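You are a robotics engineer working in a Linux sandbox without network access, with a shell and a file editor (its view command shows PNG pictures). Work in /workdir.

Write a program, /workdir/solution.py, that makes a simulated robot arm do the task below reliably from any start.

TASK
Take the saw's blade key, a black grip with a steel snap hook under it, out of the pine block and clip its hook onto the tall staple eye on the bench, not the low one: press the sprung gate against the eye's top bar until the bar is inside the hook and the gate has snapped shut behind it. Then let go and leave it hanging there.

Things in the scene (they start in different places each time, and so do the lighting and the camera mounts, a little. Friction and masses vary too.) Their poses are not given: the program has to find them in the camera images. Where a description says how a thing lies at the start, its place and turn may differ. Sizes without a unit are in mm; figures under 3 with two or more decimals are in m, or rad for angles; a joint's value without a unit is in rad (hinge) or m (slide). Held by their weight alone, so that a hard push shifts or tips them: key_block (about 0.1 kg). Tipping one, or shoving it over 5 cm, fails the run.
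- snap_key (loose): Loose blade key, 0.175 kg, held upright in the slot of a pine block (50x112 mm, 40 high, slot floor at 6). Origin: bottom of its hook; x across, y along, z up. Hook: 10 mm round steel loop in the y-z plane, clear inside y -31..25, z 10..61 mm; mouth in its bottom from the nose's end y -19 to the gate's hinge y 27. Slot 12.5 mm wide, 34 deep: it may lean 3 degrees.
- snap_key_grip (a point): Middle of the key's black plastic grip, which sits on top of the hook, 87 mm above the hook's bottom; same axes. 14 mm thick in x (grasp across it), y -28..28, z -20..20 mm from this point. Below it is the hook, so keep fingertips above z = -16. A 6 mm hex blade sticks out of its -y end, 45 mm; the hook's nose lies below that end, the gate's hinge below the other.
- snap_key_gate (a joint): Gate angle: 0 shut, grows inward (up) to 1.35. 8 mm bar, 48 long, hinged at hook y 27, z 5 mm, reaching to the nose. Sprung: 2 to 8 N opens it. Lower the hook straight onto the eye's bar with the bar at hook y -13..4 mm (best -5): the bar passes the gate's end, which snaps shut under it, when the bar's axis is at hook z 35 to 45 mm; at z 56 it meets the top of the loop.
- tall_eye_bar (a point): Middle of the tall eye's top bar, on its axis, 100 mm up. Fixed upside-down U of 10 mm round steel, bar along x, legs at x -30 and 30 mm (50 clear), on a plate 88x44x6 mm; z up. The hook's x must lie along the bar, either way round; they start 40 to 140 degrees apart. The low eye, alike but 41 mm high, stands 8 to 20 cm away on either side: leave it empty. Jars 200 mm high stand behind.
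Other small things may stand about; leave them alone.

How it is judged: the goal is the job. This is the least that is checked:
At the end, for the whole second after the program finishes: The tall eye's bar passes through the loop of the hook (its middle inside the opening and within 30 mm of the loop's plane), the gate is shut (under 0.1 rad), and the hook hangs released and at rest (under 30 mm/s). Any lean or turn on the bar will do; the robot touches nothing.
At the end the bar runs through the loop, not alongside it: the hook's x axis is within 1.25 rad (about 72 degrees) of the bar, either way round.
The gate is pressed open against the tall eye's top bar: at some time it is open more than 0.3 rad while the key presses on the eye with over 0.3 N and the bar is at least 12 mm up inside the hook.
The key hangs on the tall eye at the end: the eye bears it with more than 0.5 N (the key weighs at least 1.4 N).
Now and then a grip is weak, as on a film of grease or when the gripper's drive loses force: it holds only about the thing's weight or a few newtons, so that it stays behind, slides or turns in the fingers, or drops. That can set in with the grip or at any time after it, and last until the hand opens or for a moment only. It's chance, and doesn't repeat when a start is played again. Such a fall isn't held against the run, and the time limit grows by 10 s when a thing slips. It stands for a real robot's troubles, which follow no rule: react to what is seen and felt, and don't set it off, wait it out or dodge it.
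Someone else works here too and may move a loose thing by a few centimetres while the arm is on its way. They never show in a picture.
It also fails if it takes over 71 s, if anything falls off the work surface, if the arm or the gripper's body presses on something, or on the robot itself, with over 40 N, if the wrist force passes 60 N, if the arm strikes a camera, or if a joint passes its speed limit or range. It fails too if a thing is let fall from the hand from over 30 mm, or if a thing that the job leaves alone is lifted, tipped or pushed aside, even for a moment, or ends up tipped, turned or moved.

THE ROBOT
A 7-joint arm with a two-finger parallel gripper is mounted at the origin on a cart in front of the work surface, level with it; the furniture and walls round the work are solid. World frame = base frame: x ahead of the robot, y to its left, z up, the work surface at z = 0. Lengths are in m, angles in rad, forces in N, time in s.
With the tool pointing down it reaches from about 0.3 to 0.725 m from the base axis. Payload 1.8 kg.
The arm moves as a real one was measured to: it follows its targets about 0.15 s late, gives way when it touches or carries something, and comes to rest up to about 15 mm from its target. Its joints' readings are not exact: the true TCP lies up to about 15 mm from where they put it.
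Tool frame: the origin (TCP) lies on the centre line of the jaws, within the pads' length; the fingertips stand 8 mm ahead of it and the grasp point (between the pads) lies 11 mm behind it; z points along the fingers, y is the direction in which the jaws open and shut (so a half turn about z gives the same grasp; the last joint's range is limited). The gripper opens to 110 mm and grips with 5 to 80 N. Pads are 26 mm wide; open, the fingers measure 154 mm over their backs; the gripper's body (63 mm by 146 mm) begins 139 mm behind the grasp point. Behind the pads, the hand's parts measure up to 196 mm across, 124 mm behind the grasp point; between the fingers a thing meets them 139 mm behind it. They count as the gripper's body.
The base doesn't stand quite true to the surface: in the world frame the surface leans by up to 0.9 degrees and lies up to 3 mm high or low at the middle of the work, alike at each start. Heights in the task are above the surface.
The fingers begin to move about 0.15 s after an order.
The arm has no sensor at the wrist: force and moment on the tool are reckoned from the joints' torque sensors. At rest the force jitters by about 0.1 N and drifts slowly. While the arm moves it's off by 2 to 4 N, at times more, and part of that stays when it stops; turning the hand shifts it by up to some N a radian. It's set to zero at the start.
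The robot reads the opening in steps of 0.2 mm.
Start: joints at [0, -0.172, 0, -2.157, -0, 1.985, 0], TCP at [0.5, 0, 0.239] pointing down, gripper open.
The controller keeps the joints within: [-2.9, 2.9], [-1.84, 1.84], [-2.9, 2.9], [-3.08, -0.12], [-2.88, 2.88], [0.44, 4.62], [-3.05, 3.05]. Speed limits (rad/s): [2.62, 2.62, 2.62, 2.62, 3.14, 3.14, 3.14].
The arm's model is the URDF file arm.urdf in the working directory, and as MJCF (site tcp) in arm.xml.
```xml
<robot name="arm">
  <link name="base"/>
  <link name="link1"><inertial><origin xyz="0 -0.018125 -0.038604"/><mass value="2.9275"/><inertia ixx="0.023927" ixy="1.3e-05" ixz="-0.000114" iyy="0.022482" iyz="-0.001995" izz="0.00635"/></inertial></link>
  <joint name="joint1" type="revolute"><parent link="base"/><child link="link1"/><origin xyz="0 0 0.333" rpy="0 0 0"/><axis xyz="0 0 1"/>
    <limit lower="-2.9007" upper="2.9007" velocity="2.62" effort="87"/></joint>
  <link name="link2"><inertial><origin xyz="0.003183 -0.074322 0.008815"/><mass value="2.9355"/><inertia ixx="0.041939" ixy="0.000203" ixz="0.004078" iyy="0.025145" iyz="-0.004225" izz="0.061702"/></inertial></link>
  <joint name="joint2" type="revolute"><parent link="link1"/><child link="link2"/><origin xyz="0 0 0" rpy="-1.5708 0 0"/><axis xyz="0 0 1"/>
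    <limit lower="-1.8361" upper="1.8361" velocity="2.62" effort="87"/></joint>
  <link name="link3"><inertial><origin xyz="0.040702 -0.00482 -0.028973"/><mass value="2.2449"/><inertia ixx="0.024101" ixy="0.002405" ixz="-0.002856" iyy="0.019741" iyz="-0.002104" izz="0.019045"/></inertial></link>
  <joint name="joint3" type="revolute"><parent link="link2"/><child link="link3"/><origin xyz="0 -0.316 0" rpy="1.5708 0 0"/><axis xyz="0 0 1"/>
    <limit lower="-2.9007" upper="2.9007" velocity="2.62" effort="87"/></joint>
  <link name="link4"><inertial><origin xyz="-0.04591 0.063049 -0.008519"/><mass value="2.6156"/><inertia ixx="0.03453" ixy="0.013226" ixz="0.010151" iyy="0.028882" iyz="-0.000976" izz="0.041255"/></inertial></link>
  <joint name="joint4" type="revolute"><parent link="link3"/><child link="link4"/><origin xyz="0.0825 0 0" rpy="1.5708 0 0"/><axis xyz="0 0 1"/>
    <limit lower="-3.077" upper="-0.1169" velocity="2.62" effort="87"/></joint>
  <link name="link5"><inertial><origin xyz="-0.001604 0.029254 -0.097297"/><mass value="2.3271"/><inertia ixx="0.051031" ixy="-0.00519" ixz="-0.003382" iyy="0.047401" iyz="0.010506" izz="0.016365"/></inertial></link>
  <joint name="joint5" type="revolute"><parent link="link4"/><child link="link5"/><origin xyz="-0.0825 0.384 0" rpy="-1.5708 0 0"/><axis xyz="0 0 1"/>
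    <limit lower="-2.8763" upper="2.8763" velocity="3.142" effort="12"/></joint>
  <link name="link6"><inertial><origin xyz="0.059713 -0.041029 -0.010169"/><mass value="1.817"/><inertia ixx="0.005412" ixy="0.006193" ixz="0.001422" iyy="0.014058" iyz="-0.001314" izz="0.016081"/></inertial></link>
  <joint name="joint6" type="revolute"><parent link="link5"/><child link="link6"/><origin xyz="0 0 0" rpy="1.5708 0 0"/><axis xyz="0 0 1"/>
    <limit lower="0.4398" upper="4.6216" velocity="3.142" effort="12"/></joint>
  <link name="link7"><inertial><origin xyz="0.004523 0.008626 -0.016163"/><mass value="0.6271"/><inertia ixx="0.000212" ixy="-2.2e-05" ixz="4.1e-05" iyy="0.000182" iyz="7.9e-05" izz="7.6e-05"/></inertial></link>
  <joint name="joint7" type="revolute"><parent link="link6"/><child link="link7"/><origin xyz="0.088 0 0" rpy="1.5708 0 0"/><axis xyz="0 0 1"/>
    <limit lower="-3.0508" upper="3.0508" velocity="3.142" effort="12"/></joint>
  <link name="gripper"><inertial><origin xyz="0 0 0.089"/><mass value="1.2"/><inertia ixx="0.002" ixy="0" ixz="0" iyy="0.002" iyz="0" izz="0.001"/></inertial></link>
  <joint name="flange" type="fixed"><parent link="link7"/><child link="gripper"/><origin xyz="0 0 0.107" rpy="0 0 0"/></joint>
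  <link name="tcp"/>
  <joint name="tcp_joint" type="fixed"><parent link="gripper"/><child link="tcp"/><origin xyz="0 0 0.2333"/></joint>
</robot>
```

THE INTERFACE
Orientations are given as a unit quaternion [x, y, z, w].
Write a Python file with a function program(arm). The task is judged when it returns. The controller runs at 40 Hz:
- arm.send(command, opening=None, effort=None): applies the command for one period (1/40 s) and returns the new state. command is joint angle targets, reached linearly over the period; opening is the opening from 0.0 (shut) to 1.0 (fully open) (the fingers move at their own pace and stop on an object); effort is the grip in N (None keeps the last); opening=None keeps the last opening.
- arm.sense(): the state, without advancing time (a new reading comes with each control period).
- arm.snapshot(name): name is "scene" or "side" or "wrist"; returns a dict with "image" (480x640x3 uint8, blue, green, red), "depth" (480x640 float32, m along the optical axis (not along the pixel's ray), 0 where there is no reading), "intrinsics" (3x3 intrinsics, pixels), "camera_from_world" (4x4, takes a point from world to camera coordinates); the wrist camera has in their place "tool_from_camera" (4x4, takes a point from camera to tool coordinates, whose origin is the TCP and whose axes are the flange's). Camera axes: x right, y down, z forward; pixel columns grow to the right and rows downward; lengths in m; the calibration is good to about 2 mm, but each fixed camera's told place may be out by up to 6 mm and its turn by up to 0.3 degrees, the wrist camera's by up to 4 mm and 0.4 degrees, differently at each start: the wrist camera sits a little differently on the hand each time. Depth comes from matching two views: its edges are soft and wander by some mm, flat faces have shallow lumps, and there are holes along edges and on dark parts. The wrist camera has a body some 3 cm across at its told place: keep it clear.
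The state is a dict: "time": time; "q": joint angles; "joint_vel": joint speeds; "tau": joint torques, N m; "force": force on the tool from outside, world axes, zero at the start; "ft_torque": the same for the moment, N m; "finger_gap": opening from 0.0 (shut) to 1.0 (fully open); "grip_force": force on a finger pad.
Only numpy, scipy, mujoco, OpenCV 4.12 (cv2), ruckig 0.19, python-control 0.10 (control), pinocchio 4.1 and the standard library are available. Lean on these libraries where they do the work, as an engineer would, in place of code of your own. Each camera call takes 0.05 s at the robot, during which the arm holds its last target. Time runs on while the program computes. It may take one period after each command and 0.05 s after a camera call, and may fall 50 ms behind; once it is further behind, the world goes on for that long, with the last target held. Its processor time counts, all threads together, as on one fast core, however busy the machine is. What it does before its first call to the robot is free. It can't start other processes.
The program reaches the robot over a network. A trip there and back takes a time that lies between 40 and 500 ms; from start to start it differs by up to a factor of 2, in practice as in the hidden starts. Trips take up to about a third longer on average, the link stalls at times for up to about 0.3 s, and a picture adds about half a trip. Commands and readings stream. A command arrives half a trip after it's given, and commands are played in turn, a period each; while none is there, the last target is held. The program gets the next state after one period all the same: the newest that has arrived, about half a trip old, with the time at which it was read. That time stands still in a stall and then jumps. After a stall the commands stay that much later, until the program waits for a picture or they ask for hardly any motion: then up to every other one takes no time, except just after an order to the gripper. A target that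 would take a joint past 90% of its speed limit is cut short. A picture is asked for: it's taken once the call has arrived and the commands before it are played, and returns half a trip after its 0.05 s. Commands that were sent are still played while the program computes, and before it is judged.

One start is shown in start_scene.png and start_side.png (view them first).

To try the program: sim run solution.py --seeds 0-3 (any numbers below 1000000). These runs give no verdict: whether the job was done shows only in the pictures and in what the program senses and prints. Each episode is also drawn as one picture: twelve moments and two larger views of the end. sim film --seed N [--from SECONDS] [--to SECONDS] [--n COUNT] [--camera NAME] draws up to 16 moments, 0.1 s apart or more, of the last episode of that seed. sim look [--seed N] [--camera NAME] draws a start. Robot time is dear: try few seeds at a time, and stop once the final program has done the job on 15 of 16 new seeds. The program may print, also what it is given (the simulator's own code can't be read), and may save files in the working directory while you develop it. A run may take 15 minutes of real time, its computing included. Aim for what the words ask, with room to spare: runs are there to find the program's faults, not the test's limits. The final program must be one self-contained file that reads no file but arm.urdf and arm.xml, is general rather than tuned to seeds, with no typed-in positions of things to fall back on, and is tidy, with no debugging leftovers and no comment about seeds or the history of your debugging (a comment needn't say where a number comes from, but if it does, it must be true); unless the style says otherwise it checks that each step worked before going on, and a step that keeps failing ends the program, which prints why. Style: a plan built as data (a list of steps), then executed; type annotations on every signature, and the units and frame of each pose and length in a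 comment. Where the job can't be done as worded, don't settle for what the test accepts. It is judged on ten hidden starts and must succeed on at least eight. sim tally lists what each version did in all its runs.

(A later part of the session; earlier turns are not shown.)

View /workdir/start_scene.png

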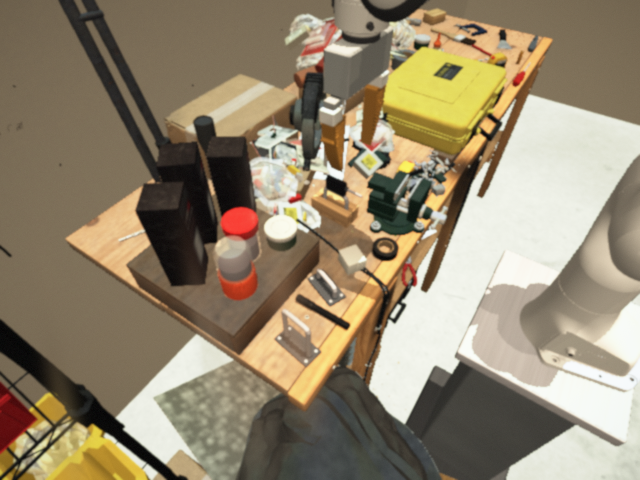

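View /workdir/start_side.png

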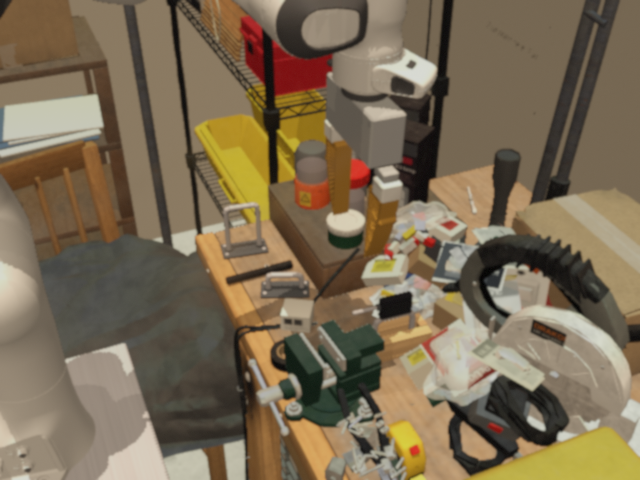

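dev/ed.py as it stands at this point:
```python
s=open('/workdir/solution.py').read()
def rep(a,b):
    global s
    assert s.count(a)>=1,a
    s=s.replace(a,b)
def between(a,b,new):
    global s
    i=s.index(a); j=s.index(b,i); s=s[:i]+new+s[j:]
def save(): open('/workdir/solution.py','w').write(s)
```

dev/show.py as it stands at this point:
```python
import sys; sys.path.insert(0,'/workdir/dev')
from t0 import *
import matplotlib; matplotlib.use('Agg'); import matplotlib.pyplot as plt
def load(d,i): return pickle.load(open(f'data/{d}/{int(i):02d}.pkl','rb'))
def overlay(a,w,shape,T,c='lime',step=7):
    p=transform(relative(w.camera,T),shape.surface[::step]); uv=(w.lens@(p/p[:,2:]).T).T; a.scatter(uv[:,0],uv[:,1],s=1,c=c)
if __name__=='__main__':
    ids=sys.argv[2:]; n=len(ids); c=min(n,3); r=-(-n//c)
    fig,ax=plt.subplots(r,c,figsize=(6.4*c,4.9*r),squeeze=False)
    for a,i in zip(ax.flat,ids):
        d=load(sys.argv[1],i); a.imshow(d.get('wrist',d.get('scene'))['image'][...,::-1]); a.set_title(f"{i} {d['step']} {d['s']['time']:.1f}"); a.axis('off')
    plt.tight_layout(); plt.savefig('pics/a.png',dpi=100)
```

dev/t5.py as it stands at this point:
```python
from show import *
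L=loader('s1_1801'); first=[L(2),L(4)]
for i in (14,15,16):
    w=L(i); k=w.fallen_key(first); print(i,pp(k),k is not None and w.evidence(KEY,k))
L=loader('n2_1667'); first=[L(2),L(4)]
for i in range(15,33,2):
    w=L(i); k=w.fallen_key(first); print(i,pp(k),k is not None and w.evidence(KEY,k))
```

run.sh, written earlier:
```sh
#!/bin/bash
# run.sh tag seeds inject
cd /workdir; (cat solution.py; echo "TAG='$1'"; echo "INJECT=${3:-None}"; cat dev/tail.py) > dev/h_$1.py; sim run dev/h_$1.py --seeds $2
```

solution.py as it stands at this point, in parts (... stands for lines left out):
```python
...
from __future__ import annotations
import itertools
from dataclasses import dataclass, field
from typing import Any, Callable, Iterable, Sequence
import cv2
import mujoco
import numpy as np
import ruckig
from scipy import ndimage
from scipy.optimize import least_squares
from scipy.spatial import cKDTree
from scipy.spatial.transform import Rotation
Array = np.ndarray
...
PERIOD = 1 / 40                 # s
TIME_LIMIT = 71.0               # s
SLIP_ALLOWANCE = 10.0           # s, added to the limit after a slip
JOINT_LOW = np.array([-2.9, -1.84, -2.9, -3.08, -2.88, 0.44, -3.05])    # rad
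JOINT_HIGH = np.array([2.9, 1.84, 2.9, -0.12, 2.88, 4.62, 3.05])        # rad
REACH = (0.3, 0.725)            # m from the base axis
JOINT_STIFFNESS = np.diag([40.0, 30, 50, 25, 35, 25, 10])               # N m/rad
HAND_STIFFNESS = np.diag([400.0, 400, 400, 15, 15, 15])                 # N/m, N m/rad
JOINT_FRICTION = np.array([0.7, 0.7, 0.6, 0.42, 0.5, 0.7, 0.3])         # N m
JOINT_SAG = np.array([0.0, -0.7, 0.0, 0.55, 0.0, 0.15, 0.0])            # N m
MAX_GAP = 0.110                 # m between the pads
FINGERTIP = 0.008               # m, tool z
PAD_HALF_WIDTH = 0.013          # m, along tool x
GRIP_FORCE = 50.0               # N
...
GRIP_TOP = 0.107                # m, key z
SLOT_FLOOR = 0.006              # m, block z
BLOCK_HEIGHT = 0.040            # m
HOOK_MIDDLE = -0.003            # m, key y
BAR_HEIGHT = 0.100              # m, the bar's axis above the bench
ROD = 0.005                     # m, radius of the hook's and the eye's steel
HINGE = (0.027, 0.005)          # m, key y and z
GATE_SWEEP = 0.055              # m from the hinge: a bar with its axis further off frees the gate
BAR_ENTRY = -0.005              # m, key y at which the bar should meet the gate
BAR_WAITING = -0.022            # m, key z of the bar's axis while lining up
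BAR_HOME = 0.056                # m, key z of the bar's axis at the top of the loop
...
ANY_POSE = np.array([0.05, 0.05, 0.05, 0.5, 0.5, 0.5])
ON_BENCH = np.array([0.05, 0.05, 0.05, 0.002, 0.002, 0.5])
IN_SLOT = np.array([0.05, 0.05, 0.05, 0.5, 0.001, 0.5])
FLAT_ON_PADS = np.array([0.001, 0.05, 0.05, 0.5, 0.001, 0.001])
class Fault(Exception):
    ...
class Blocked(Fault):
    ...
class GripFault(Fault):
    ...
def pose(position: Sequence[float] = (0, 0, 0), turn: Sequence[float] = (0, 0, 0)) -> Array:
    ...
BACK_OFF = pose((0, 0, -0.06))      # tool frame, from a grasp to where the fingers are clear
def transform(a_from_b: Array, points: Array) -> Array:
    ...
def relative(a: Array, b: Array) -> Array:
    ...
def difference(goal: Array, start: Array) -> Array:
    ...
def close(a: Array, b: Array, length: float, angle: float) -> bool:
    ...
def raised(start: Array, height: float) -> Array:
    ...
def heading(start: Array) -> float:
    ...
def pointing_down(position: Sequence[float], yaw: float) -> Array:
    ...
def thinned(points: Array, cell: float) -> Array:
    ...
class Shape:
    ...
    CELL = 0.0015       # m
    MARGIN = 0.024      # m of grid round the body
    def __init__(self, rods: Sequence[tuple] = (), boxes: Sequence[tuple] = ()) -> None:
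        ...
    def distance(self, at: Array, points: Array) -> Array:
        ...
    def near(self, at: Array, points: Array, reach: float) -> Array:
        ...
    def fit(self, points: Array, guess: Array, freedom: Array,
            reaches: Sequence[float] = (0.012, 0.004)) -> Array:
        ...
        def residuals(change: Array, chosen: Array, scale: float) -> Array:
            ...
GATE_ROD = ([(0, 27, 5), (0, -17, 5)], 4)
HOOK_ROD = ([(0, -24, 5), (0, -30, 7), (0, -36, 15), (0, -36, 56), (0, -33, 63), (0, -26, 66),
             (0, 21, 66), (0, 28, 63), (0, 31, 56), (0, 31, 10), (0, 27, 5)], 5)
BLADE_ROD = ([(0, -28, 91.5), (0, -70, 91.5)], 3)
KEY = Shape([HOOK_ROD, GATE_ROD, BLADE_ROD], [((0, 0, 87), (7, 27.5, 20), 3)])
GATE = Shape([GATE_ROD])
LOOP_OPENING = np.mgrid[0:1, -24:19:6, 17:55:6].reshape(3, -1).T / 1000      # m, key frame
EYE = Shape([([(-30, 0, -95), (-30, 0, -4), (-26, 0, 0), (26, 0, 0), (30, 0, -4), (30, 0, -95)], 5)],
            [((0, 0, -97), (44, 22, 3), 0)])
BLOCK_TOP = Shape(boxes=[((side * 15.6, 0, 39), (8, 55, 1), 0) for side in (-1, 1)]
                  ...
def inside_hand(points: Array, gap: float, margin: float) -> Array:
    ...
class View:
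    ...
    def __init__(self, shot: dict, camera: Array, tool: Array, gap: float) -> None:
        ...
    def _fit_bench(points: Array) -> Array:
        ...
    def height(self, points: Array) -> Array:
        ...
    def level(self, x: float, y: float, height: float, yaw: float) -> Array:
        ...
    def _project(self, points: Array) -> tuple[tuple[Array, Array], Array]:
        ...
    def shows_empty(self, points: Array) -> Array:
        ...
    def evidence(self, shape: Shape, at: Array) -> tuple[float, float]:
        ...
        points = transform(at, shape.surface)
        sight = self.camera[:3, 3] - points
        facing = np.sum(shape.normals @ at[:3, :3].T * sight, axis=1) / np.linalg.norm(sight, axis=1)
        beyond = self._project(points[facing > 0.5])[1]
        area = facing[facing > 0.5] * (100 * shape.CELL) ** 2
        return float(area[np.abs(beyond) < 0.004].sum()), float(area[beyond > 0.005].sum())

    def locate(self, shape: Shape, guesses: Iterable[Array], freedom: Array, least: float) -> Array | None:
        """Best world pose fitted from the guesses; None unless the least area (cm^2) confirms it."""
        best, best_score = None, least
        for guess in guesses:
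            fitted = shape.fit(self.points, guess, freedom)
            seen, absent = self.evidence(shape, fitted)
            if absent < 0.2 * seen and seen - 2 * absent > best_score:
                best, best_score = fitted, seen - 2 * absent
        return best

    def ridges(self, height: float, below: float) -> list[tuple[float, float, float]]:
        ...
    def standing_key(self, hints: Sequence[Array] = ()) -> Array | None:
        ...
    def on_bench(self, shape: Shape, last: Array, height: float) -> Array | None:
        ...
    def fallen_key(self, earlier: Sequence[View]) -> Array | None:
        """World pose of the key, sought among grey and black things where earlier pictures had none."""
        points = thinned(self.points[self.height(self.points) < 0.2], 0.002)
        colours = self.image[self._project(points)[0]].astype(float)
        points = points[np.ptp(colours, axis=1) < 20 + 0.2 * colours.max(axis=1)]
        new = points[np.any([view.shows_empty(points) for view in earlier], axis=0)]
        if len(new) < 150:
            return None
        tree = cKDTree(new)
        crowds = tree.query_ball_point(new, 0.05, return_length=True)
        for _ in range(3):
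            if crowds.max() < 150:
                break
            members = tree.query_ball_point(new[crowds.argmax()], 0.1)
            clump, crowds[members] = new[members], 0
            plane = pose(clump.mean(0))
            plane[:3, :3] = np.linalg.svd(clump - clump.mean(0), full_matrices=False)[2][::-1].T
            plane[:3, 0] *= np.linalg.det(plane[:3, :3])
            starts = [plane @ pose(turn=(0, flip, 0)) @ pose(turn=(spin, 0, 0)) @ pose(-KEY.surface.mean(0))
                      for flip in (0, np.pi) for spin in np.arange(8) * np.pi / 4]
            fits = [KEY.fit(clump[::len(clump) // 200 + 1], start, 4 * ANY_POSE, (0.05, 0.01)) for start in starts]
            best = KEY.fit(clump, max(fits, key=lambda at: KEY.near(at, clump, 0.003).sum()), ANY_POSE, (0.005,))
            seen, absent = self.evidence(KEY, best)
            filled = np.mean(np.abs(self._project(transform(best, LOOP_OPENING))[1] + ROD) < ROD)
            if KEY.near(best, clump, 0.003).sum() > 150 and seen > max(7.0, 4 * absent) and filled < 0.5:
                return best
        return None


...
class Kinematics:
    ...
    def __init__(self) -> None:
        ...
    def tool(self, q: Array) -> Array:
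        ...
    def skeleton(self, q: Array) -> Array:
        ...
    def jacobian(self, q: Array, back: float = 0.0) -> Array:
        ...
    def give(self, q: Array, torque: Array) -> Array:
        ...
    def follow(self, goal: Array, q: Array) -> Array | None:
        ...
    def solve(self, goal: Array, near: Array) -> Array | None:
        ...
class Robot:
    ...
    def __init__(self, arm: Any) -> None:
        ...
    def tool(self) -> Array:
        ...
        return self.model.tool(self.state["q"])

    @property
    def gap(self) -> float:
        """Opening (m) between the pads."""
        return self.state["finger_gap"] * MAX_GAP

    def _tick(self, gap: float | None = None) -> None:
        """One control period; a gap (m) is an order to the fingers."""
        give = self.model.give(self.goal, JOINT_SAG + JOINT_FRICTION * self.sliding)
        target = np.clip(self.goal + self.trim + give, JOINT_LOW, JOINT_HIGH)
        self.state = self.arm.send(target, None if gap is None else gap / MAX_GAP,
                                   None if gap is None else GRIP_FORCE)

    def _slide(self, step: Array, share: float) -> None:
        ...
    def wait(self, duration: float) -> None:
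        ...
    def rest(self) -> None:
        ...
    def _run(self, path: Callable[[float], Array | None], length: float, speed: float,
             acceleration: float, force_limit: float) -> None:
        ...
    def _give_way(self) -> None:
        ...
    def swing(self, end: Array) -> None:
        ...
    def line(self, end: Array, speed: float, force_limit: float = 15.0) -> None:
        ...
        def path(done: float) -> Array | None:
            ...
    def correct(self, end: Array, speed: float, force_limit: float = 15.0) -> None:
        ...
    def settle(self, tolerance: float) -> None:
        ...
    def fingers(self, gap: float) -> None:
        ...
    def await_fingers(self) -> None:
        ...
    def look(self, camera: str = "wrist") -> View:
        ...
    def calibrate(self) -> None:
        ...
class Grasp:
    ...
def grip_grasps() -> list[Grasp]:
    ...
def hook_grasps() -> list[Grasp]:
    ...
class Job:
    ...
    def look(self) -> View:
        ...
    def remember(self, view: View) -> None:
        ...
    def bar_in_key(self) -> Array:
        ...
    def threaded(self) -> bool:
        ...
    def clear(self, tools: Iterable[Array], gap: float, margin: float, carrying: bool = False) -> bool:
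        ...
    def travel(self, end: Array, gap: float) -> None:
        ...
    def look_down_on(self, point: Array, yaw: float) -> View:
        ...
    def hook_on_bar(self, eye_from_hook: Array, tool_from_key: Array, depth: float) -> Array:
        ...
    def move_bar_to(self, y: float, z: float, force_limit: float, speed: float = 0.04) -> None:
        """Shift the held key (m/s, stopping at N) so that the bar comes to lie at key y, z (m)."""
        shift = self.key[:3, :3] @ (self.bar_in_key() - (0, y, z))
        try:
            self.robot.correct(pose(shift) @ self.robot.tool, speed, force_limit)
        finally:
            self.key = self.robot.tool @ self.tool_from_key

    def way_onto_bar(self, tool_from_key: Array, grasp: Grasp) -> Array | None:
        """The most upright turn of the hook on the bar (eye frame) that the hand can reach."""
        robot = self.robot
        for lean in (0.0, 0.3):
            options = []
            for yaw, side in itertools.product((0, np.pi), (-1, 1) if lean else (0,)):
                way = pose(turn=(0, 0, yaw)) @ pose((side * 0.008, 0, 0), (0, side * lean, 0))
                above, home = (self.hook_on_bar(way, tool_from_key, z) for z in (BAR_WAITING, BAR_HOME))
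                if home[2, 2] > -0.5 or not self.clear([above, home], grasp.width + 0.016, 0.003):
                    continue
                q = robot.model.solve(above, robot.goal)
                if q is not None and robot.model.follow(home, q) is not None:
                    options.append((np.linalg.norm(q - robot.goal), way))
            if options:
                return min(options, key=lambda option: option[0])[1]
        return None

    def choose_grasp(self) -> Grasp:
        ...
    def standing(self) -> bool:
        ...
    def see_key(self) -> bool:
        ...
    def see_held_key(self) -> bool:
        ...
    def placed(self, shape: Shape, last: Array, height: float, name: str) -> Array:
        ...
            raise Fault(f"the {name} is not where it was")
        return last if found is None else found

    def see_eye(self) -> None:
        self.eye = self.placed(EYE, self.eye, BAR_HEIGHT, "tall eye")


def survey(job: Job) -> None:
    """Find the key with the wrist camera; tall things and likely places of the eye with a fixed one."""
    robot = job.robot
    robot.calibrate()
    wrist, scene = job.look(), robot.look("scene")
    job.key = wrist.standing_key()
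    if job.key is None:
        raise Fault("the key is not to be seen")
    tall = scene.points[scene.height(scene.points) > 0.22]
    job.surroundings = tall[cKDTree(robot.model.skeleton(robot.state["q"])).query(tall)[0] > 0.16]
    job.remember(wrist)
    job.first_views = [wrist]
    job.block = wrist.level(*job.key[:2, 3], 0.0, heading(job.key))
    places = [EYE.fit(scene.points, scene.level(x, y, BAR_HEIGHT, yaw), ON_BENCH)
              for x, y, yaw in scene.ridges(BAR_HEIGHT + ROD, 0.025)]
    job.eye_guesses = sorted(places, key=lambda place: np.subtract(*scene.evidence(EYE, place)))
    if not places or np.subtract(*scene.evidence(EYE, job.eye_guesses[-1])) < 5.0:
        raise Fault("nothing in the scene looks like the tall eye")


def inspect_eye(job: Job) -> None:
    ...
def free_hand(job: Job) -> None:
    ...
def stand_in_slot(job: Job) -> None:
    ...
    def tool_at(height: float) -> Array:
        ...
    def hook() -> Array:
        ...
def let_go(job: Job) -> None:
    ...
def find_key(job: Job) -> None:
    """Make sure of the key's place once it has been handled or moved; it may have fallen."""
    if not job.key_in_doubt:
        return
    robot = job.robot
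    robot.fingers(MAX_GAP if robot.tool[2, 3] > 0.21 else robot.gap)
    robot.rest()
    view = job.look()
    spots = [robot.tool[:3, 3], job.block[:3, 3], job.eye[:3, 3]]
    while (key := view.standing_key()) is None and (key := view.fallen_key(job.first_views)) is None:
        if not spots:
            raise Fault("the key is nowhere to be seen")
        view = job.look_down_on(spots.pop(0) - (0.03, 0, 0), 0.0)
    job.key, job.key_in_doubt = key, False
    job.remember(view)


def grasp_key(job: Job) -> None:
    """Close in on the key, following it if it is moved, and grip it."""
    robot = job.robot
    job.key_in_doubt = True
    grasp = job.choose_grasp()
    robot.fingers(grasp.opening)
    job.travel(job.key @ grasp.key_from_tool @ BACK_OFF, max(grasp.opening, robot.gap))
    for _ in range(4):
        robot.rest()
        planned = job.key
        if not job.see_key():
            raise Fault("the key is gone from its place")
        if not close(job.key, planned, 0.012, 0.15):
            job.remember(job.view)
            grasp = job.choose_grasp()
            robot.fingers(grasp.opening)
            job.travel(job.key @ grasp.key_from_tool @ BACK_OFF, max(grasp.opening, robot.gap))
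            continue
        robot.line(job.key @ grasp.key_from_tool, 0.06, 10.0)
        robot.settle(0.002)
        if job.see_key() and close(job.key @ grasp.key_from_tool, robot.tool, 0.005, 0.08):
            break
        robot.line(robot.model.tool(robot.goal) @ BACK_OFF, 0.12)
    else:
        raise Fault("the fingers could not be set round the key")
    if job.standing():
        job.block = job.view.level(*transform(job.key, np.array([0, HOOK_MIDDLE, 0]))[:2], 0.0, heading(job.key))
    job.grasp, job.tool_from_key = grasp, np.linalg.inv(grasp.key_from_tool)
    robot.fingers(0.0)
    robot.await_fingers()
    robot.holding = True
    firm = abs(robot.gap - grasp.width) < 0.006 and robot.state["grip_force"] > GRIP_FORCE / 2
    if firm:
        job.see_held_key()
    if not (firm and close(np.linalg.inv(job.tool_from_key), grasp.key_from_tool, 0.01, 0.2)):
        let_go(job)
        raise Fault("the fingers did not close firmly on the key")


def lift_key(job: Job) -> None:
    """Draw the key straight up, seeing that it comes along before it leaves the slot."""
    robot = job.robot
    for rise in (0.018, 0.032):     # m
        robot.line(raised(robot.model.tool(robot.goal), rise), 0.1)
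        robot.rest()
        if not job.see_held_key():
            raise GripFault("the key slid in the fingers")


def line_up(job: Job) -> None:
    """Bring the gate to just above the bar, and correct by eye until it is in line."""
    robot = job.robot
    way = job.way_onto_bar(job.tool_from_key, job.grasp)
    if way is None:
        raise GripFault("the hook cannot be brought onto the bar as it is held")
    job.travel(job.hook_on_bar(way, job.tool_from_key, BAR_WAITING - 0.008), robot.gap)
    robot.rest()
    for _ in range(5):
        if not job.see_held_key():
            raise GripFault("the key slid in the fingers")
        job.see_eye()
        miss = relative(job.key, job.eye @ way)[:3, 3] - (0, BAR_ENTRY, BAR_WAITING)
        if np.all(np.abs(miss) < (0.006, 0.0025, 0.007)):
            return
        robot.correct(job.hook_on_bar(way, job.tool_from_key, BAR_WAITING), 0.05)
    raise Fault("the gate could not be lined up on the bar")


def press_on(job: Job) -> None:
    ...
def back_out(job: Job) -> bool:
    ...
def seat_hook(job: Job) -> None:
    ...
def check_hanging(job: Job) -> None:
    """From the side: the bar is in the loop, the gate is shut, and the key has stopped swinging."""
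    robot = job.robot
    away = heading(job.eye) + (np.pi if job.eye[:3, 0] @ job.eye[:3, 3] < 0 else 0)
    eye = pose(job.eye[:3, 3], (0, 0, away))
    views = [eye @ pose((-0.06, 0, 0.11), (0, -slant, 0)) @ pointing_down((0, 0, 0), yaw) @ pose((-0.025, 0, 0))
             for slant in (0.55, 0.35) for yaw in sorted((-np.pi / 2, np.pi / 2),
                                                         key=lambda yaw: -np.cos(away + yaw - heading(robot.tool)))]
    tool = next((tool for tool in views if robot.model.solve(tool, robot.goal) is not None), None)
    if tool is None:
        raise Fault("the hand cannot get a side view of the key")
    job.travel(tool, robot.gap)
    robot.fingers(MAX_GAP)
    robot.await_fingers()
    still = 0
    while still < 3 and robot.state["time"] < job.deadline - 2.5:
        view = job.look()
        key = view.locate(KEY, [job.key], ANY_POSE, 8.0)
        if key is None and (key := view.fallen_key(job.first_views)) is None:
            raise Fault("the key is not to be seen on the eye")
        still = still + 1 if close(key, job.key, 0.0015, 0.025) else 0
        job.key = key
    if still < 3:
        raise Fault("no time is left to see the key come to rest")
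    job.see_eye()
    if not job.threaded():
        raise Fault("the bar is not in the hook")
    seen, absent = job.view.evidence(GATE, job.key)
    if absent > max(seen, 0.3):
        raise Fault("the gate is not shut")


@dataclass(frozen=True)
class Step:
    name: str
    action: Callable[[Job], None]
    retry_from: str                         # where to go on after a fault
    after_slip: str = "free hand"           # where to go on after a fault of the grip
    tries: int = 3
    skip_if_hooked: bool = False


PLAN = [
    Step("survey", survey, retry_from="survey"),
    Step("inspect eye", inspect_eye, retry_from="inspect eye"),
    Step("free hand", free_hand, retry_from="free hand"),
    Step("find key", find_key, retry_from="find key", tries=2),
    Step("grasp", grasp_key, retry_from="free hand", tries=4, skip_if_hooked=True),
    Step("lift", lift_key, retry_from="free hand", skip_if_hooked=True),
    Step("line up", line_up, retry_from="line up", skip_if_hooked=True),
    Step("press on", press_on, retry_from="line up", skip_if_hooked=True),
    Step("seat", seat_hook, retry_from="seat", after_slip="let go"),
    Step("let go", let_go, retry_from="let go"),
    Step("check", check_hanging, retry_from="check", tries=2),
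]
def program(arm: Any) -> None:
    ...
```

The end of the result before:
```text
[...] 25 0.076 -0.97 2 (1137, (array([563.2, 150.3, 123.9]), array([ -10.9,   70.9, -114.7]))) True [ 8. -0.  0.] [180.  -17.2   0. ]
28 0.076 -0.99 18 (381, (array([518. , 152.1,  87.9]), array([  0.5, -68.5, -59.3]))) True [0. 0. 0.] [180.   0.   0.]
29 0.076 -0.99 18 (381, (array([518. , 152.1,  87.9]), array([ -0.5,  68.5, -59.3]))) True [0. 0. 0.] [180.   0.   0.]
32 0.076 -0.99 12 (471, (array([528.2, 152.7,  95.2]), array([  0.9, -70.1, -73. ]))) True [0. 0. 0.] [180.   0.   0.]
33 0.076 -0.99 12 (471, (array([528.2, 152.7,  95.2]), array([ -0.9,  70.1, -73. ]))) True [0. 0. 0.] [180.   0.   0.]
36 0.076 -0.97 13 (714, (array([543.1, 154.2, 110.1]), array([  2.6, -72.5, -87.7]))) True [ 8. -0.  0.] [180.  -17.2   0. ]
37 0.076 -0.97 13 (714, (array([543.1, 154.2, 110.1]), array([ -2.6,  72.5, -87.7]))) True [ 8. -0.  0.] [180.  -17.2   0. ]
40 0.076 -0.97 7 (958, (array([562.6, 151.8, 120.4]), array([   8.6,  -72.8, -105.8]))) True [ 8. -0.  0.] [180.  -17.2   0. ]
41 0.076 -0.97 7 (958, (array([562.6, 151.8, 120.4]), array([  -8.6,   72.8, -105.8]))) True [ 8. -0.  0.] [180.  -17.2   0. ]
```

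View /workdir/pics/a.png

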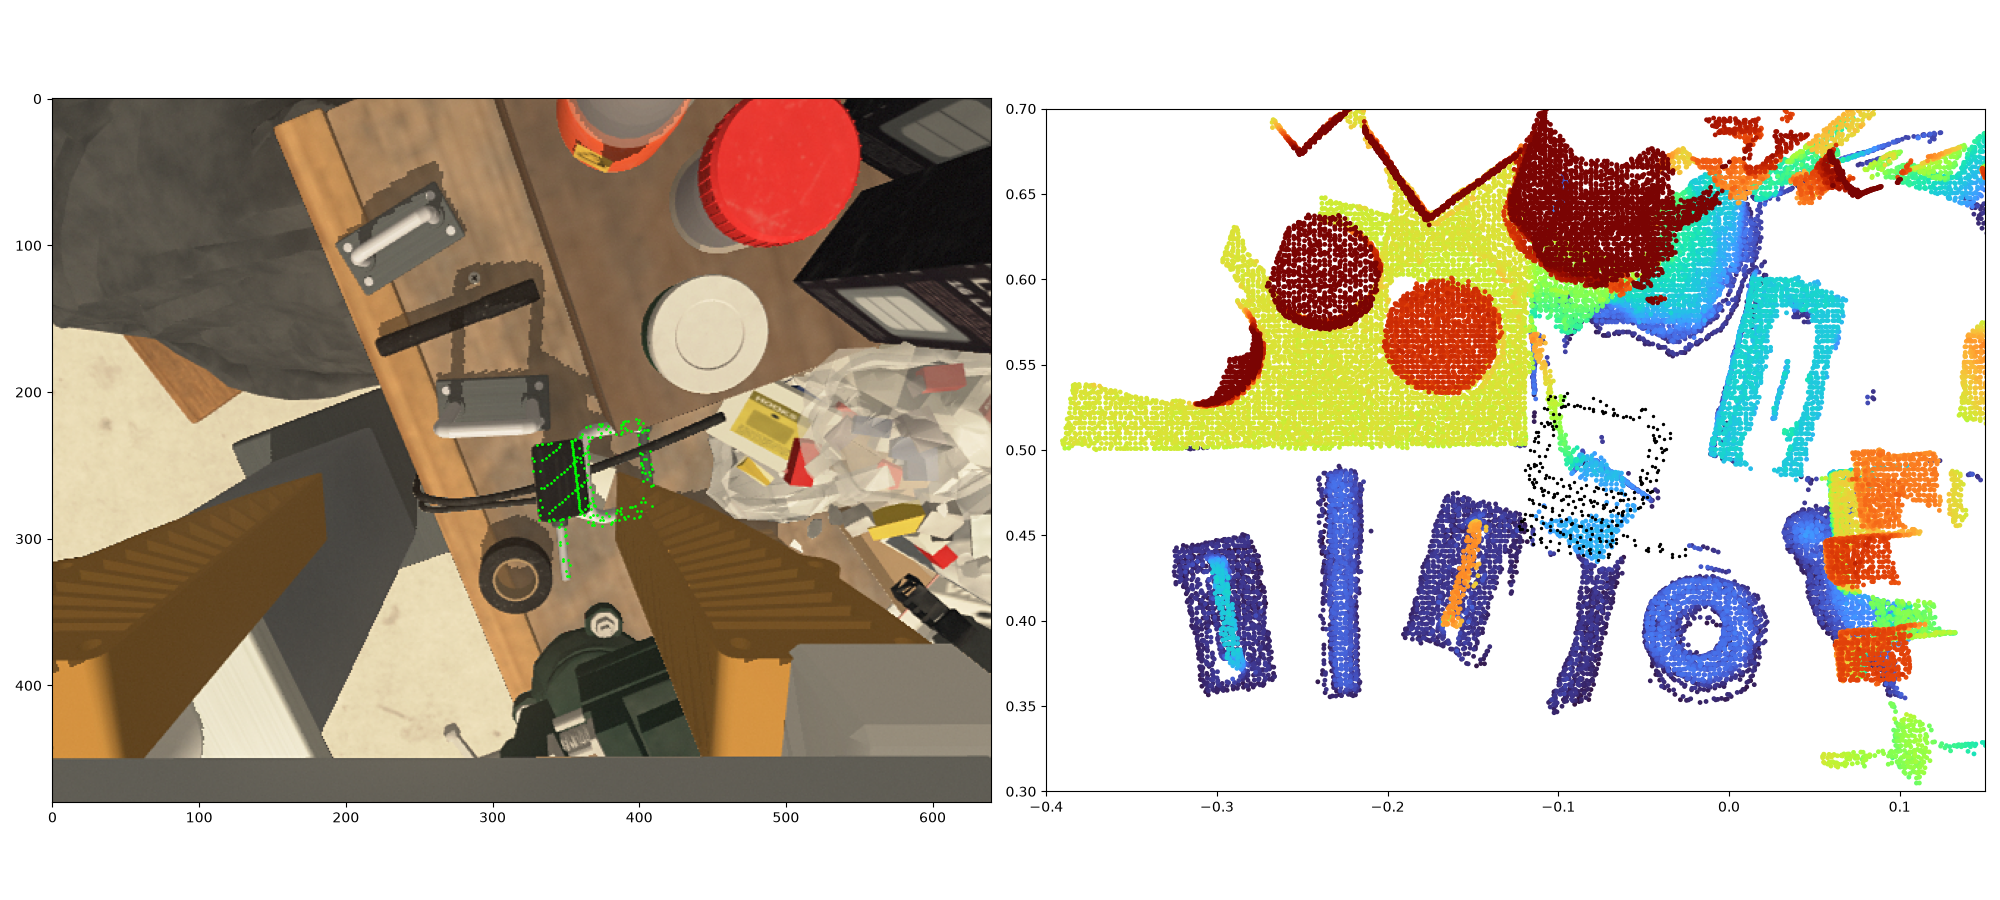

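```bash
cd /workdir/dev; python - <<'E'
from ed import *
between("            best = KEY.fit(clump, max(","        return None\n\n\n# ----","""            fits.sort(key=lambda at: -KEY.near(at, clump, 0.003).sum())
            key = self.locate(KEY, fits[:4], ANY_POSE, 7.0, clump)
            if key is not None and KEY.near(key, clump, 0.003).sum() > 150:
                filled = np.abs(self._project(transform(key, LOOP_OPENING))[1] + ROD) < ROD
                if filled.mean() < 0.5:
                    return key
""")
rep('''    def locate(self, shape: Shape, guesses: Iterable[Array], freedom: Array, least: float) -> Array | None:
        """Best world pose fitted from the guesses; None unless the least area (cm^2) confirms it."""''','''    def locate(self, shape: Shape, guesses: Iterable[Array], freedom: Array, least: float,
               among: Array | None = None) -> Array | None:
        """Best world pose fitted from the guesses; None unless the least area (cm^2) confirms it."""''')
rep("shape.fit(self.points, guess, freedom)","shape.fit(self.points if among is None else among, guess, freedom)")
rep('''    def way_onto_bar(''','''    def hanging_key(self) -> Array | None:
        """World pose of the key if the latest picture shows it hanging on the eye in any way."""
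        rests = [(BAR_ENTRY, BAR_HOME, 0.0), (-0.026, BAR_HOME, -1.0), (0.02, BAR_HOME, 1.1),
                 (-0.026, 0.015, -2.6), (0.02, 0.015, 2.5)]     # the bar's key y, z (m); the turn on it (rad)
        guesses = [self.eye @ pose(turn=(0, 0, yaw)) @ pose(turn=(turn, 0, 0)) @ pose((0, -y, -z))
                   for yaw in (0, np.pi) for y, z, turn in rests]
        return self.view.locate(KEY, guesses, ANY_POSE, 8.0)

    def way_onto_bar(''')
rep('''        key = view.locate(KEY, [job.key], ANY_POSE, 8.0)
        if key is None and (key := view.fallen_key(job.first_views)) is None:
            raise Fault("the key is not to be seen on the eye")
        still = still + 1 if close(key, job.key, 0.0015, 0.025) else 0
        job.key = key
''','''        key = first_found(lambda: view.locate(KEY, [job.key], ANY_POSE, 8.0), job.hanging_key,
                          lambda: view.fallen_key(job.first_views))
        if key is None:
            raise Fault("the key is not to be seen on the eye")
        still = still + 1 if close(key, job.key, 0.0015, 0.025) else 0
        job.key = key
''')
rep('''    while (key := view.standing_key()) is None and (key := view.fallen_key(job.first_views)) is None:''','''    while (key := first_found(view.standing_key, lambda: view.fallen_key(job.first_views), job.hanging_key)) is None:''')
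rep("def survey(job",'''def first_found(*searches: Callable[[], Array | None]) -> Array | None:
    """The first pose that one of the searches finds."""
    return next((found for search in searches if (found := search()) is not None), None)


def survey(job''')
rep('''    def _tick(''','''    @property
    def squeezing(self) -> bool:
        """Whether the pads press with nearly the force that was ordered."""
        return bool(self.state["grip_force"] > 0.8 * GRIP_FORCE)

    def _tick(''')
rep('robot.state["grip_force"] > GRIP_FORCE / 2','robot.squeezing')
rep('''            raise GripFault("the key slid in the fingers")


def line_up''','''            raise GripFault("the key slid in the fingers")
        if not robot.squeezing:
            raise GripFault("the grip has lost its force")


def line_up''')
rep('retry_from="check", tries=2','retry_from="check"')
save()
E
cd ..; cat > dev/t5.py <<'E'
from show import *
class R: pass
for D,ids in (('s1_1801',(14,15,16)),('n2_1667',(15,28,29,31,32)),('d1_1291',(10,12,13)),('s4_1805',(11,12)),('s3_1800',(22,23))):
  L=loader(D); first=[L(2),L(4)]; job=Job(R()); b=first[1]; job.eye=b.locate(EYE,[b.level(x,y,.1,w) for x,y,w in b.ridges(.105,.025)],ON_BENCH,5)
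  for i in ids:
    w=job.view=L(i); t=time.time(); k=w.fallen_key(first); t1=time.time(); h=job.hanging_key(); print(D,i,pp(k),pp(h),round(t1-t,1),round(time.time()-t1,1))
E
python dev/t5.py
```

```text
import 1.570234775543213
s1_1801 14 None [409.5 176.7  57.6] [-160.4    0.6  -58.1] 0.9 0.3
s1_1801 15 None [409.4 176.8  58.2] [-160.3    0.7  -58.7] 0.9 0.3
s1_1801 16 [409.6 177.   58.2] [-160.5    0.5  -58.7] [409.3 177.2  58.3] [-160.5    0.5  -58.6] 0.3 0.3
n2_1667 15 [435.4 283.   47.4] [-19.2  -0.1   0.3] None 0.3 0.3
n2_1667 28 [658.5 197.4 128.3] [-37.2  87.  129.7] None 0.3 0.2
n2_1667 29 None None 0.8 0.2
n2_1667 31 [434.1 284.   47.2] [-18.6  -0.4   0.6] [434.3 283.2  47.1] [-18.6  -0.8   0.3] 0.8 0.2
n2_1667 32 None None 0.8 0.2
d1_1291 10 [529.8 -72.5  50.6] [-102.1   59.7  -37.5] None 0.3 0.1
d1_1291 12 None None 0.8 0.2
d1_1291 13 None None 0.8 0.2
s4_1805 11 [529.3  69.8  14.1] [  1.2 -58.1 -16.2] None 0.3 0.3
s4_1805 12 [529.1  69.2  14. ] [  0.8 -58.  -16.2] None 0.3 0.3
s3_1800 22 [433.2 164.3  50.5] [-22.5  -0.2   5.4] [433.2 164.   50.7] [-22.5  -0.3   5.3] 1.0 0.3
s3_1800 23 [433.4 164.5  50.6] [-22.2  -0.3   5.9] [433.1 163.9  50.6] [-22.4  -0.3   5.7] 1.1 0.4
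```

```bash
cd /workdir/dev; python - <<'E'
from ed import *
between("            if key is not None and KEY.near(key, clump","        return None\n\n\n# ----","""            if (key is not None and KEY.near(key, clump, 0.003).sum() > 150
                    and np.mean(self._project(transform(key, LOOP_OPENING))[1] > 0) > 0.3):
                return key
""")
save()
E
cd ..; python dev/t5.py | cut -c1-60; MY="
def m_y(j): return j.robot.model.tool(j.robot.goal)[1,3]"
(dev/run.sh s5 12 "dict(when=lambda s,j: s.step=='line up' and m_y(j)>0.17, gap=.03, ticks=12)$MY" > dev/o1 &
dev/run.sh s6 13 "dict(when=lambda s,j: s.step=='line up' and m_y(j)>-0.02, gap=.03, ticks=12)$MY" > dev/o2 &
dev/run.sh s7 21 "dict(when=lambda s,j: s.step=='press on' and len(s.log)-s.t0>90, gap=.016, ticks=4)" > dev/o3; wait); cat dev/o[1-3]
```

```text
import 1.8387947082519531
s1_1801 14 None [409.5 176.7  57.6] [-160.4    0.6  -58.1] 1
s1_1801 15 None [409.4 176.8  58.2] [-160.3    0.7  -58.7] 1
s1_1801 16 [409.6 177.   58.2] [-160.5    0.5  -58.7] [409.3
n2_1667 15 None None 1.4 0.5
n2_1667 28 None None 1.6 0.4
n2_1667 29 None None 1.5 0.2
n2_1667 31 None [434.3 283.2  47.1] [-18.6  -0.8   0.3] 0.8 
n2_1667 32 None None 0.8 0.2
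d1_1291 10 [529.8 -72.5  50.6] [-102.1   59.7  -37.5] None 0
d1_1291 12 None None 0.8 0.4
d1_1291 13 None None 1.5 0.2
s4_1805 11 [529.3  69.8  14.1] [  1.2 -58.1 -16.2] None 0.5 
s4_1805 12 [529.1  69.2  14. ] [  0.8 -58.  -16.2] None 0.3 
s3_1800 22 [433.2 164.3  50.5] [-22.5  -0.2   5.4] [433.2 16
s3_1800 23 [433.4 164.5  50.6] [-22.2  -0.3   5.9] [433.1 16
seed 12: ran (46.99 s, 5.33 s of it while the program computed)
  peaks (forces smoothed over 0.04 s; joint_speed as a share of its limit): {'wrist_N': 2.74, 'joint_speed': 0.5}
  printed:
    /workdir/data/s5_2011
      [1.1 #3] survey: gap 110.0 F 0 bar  key [545.8 -18.3  12.1] [-86.   -0.3   0.2] lag 0.26
      [4.4 #4] inspect eye: gap 110.0 F 0 bar  key [545.8 -18.3  12.1] [-86.   -0.3   0.2] 
      [11.8 #7] grasp: gap 13.5 F 8 bar  held [ 0.5 -2.7 82.1] [  90.     0.9 -180. ] 
      [13.4 #8] lift: gap 12.5 F 8 bar  held [  1.7   1.5 103.1] [ 90.    2.9 180. ] 
    13.4 s, lift: the key slid in the fingers
      [18.0 #10] free hand: gap 40.0 F 0 bar  key [552.2 -15.9  10.8] [-83.2  -0.4   3.3] 
      [18.9 #11] find key: gap 40.0 F 0 bar  key [546.7 -21.3  11.3] [-85.2  -0.4   0.2] 
      [25.0 #14] grasp: gap 11.5 F 50 bar  held [-0.6 -3.  82.7] [  90.    1. -180.] 
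      [28.7 #16] lift: gap 11.5 F 50 bar  held [ 0.3 -3.1 82.6] [  90.     0.6 -179.9] 
    INJECT 31.0 [539.4  55.4 242.6] [ 1.83e+01 -1.00e-01  1.79e+02]
      [32.6 #16] line up: gap 0.4 F 0 bar [-350.   -98.1   53. ] [77.2  0.1  1. ] held [ 0.3 -3.1 82.6] [  90.     0.6 -179.9] 
    32.6 s, line up: the key fell out of the hand
      nothing to put back: the hand is empty
      [34.9 #17] free hand: gap 40.0 F 0 bar  key [549.4 -21.8  63.2] [-85.2  -0.9   1. ] 
      [35.8 #18] find key: gap 110.0 F 0 bar  key [475.8 183.6  26.3] [-42.8  63.   67.1] 
      [40.6 #19] grasp: gap 95.9 F 0 bar  key [475.8 183.6  26.3] [-42.8  63.   67.1] 
    40.6 s, grasp: the key is gone from its place
      [41.4 #20] find key: gap 95.9 F 0 bar  key [467.3 187.3  23.3] [-41.6  63.   67.2] 
    41.4 s, grasp: the key lies where the hand cannot take hold of it
      [42.9 #21] find key: gap 95.9 F 0 bar  key [467.1 187.3  23.2] [-41.5  62.9  67. ] 
    42.9 s, grasp: the key lies where the hand cannot take hold of it
      [44.6 #22] find key: gap 95.9 F 0 bar  key [467.2 187.4  23.4] [-41.4  63.1  67.2] 
    44.6 s, grasp: the key lies where the hand cannot take hold of it
    Giving up: 'grasp' failed 4 times.
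seed 12 drawn, picture: /workdir/pics/film_23_12.png
1 run
seed 13: ran (32.77 s, 5.65 s of it while the program computed)
  peaks (forces smoothed over 0.04 s; joint_speed as a share of its limit): {'wrist_N': 3.68, 'joint_speed': 0.37}
  printed:
    /workdir/data/s6_2007
      [1.2 #3] survey: gap 110.0 F 0 bar  key [537.6 -41.6  10.5] [-105.9   -0.4    0.4] lag 0.29
      [4.6 #4] inspect eye: gap 110.0 F 0 bar  key [537.6 -41.6  10.5] [-105.9   -0.4    0.4] 
      [11.7 #7] grasp: gap 11.9 F 50 bar  held [-0.6 -2.8 81.4] [  90.     0.8 -180. ] 
      [15.3 #9] lift: gap 11.9 F 50 bar  held [ 0.  -2.8 81.2] [  90.     0.4 -179.9] 
    INJECT 16.9 [533.8 -41.6 241.3] [-15.6  -0.8 179.9]
      [18.7 #9] line up: gap 0.4 F 0 bar [-303.2 -201.8   50.5] [83.  -0.3  0.5] held [ 0.  -2.8 81.2] [  90.     0.4 -179.9] 
    18.7 s, line up: the key fell out of the hand
      nothing to put back: the hand is empty
      [20.9 #10] free hand: gap 40.0 F 0 bar  key [538.  -42.9  61. ] [-105.7   -0.3    1. ] 
      [22.1 #11] find key: gap 110.0 F 0 bar  key [547.9  27.1   9.4] [-67.7 -48.9   1.7] 
    22.1 s, grasp: the key lies where the hand cannot take hold of it
      [26.8 #13] find key: gap 110.0 F 0 bar  key [547.1  30.    9.7] [-68.3 -48.9   1.8] 
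    26.8 s, grasp: the key lies where the hand cannot take hold of it
      [28.2 #14] find key: gap 110.0 F 0 bar  key [547.1  29.8   9.5] [-68.3 -48.8   1.8] 
    28.2 s, grasp: the key lies where the hand cannot take hold of it
      [30.4 #15] find key: gap 110.0 F 0 bar  key [546.9  29.7   9.7] [-67.9 -49.    1.3] 
    30.4 s, grasp: the key lies where the hand cannot take hold of it
    Giving up: 'grasp' failed 4 times.
seed 13 drawn, picture: /workdir/pics/film_22_13.png
1 run
seed 21: ran (59.27 s, 4.45 s of it while the program computed)
  peaks (forces smoothed over 0.04 s; joint_speed as a share of its limit): {'wrist_N': 6.39, 'joint_speed': 0.25}
  printed:
    /workdir/data/s7_2003
      [0.9 #3] survey: gap 110.0 F 0 bar  key [551.  -35.   10.2] [-80.4  -0.8   0.5] lag 0.20
      [3.4 #4] inspect eye: gap 110.0 F 0 bar  key [551.  -35.   10.2] [-80.4  -0.8   0.5] 
      [9.5 #7] grasp: gap 11.9 F 50 bar  held [ 0.2 -4.  81.3] [  90.     0.8 -180. ] 
      [12.8 #9] lift: gap 11.9 F 50 bar  held [ 0.3 -3.9 81.3] [  90.     0.6 -179.9] 
      [17.2 #10] line up: gap 11.9 F 50 bar [  2.3  -5.2 -26.4] [-0.5 -0.3  0.3] held [ 0.4 -4.1 81.3] [  90.     0.6 -179.9] 
    INJECT 19.7 [442.8 168.1 174.2] [ 70.    0.5 179.3]
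      [22.7 #12] press on: gap 11.7 F 50 bar [ -2.7 -11.9 -26.2] [-0.9 -0.  -0.9] held [  0.6 -10.4  53.4] [  90.     1.6 -179.9] 
    22.7 s, press on: the key gave way in the fingers
      [33.0 #16] free hand: gap 40.0 F 0 bar  key [552.8 -32.9   8.6] [-80.6  -0.7   0.8] 
      [33.7 #17] find key: gap 40.0 F 0 bar  key [551.7 -29.8   8.7] [-78.5  -1.    0.2] 
      [38.7 #20] grasp: gap 11.9 F 50 bar  held [ 0.5 -3.6 81.6] [  90.    1. -180.] 
      [42.2 #22] lift: gap 11.9 F 50 bar  held [ 0.2 -3.3 81.4] [  90.     0.3 -180. ] 
      [46.4 #23] line up: gap 11.9 F 50 bar [  2.9  -4.9 -26.2] [-0.1  0.   0.2] held [ 0.1 -3.4 81.3] [  90.     0.4 -179.9] 
      [51.7 #26] press on: gap 11.9 F 50 bar [ 1.3 -1.3 56.7] [ 1.  -0.1  0.5] held [ 0.2 -3.5 81.3] [ 9.000e+01  1.000e-01 -1.799e+02] 
      [54.0 #26] let go: gap 40.0 F 0 bar  key [445.2 170.6  47.8] [-21.4  -1.   -0.1] 
      check 57.8 30 [ 0.5 -2.5 56.5] [ 1.8  0.1 -9.2] [12.2  0.4] [2.1 0.1]
    57.8 s: the key hangs on the tall eye.
seed 21 drawn, picture: /workdir/pics/film_21_21.png
1 run
```

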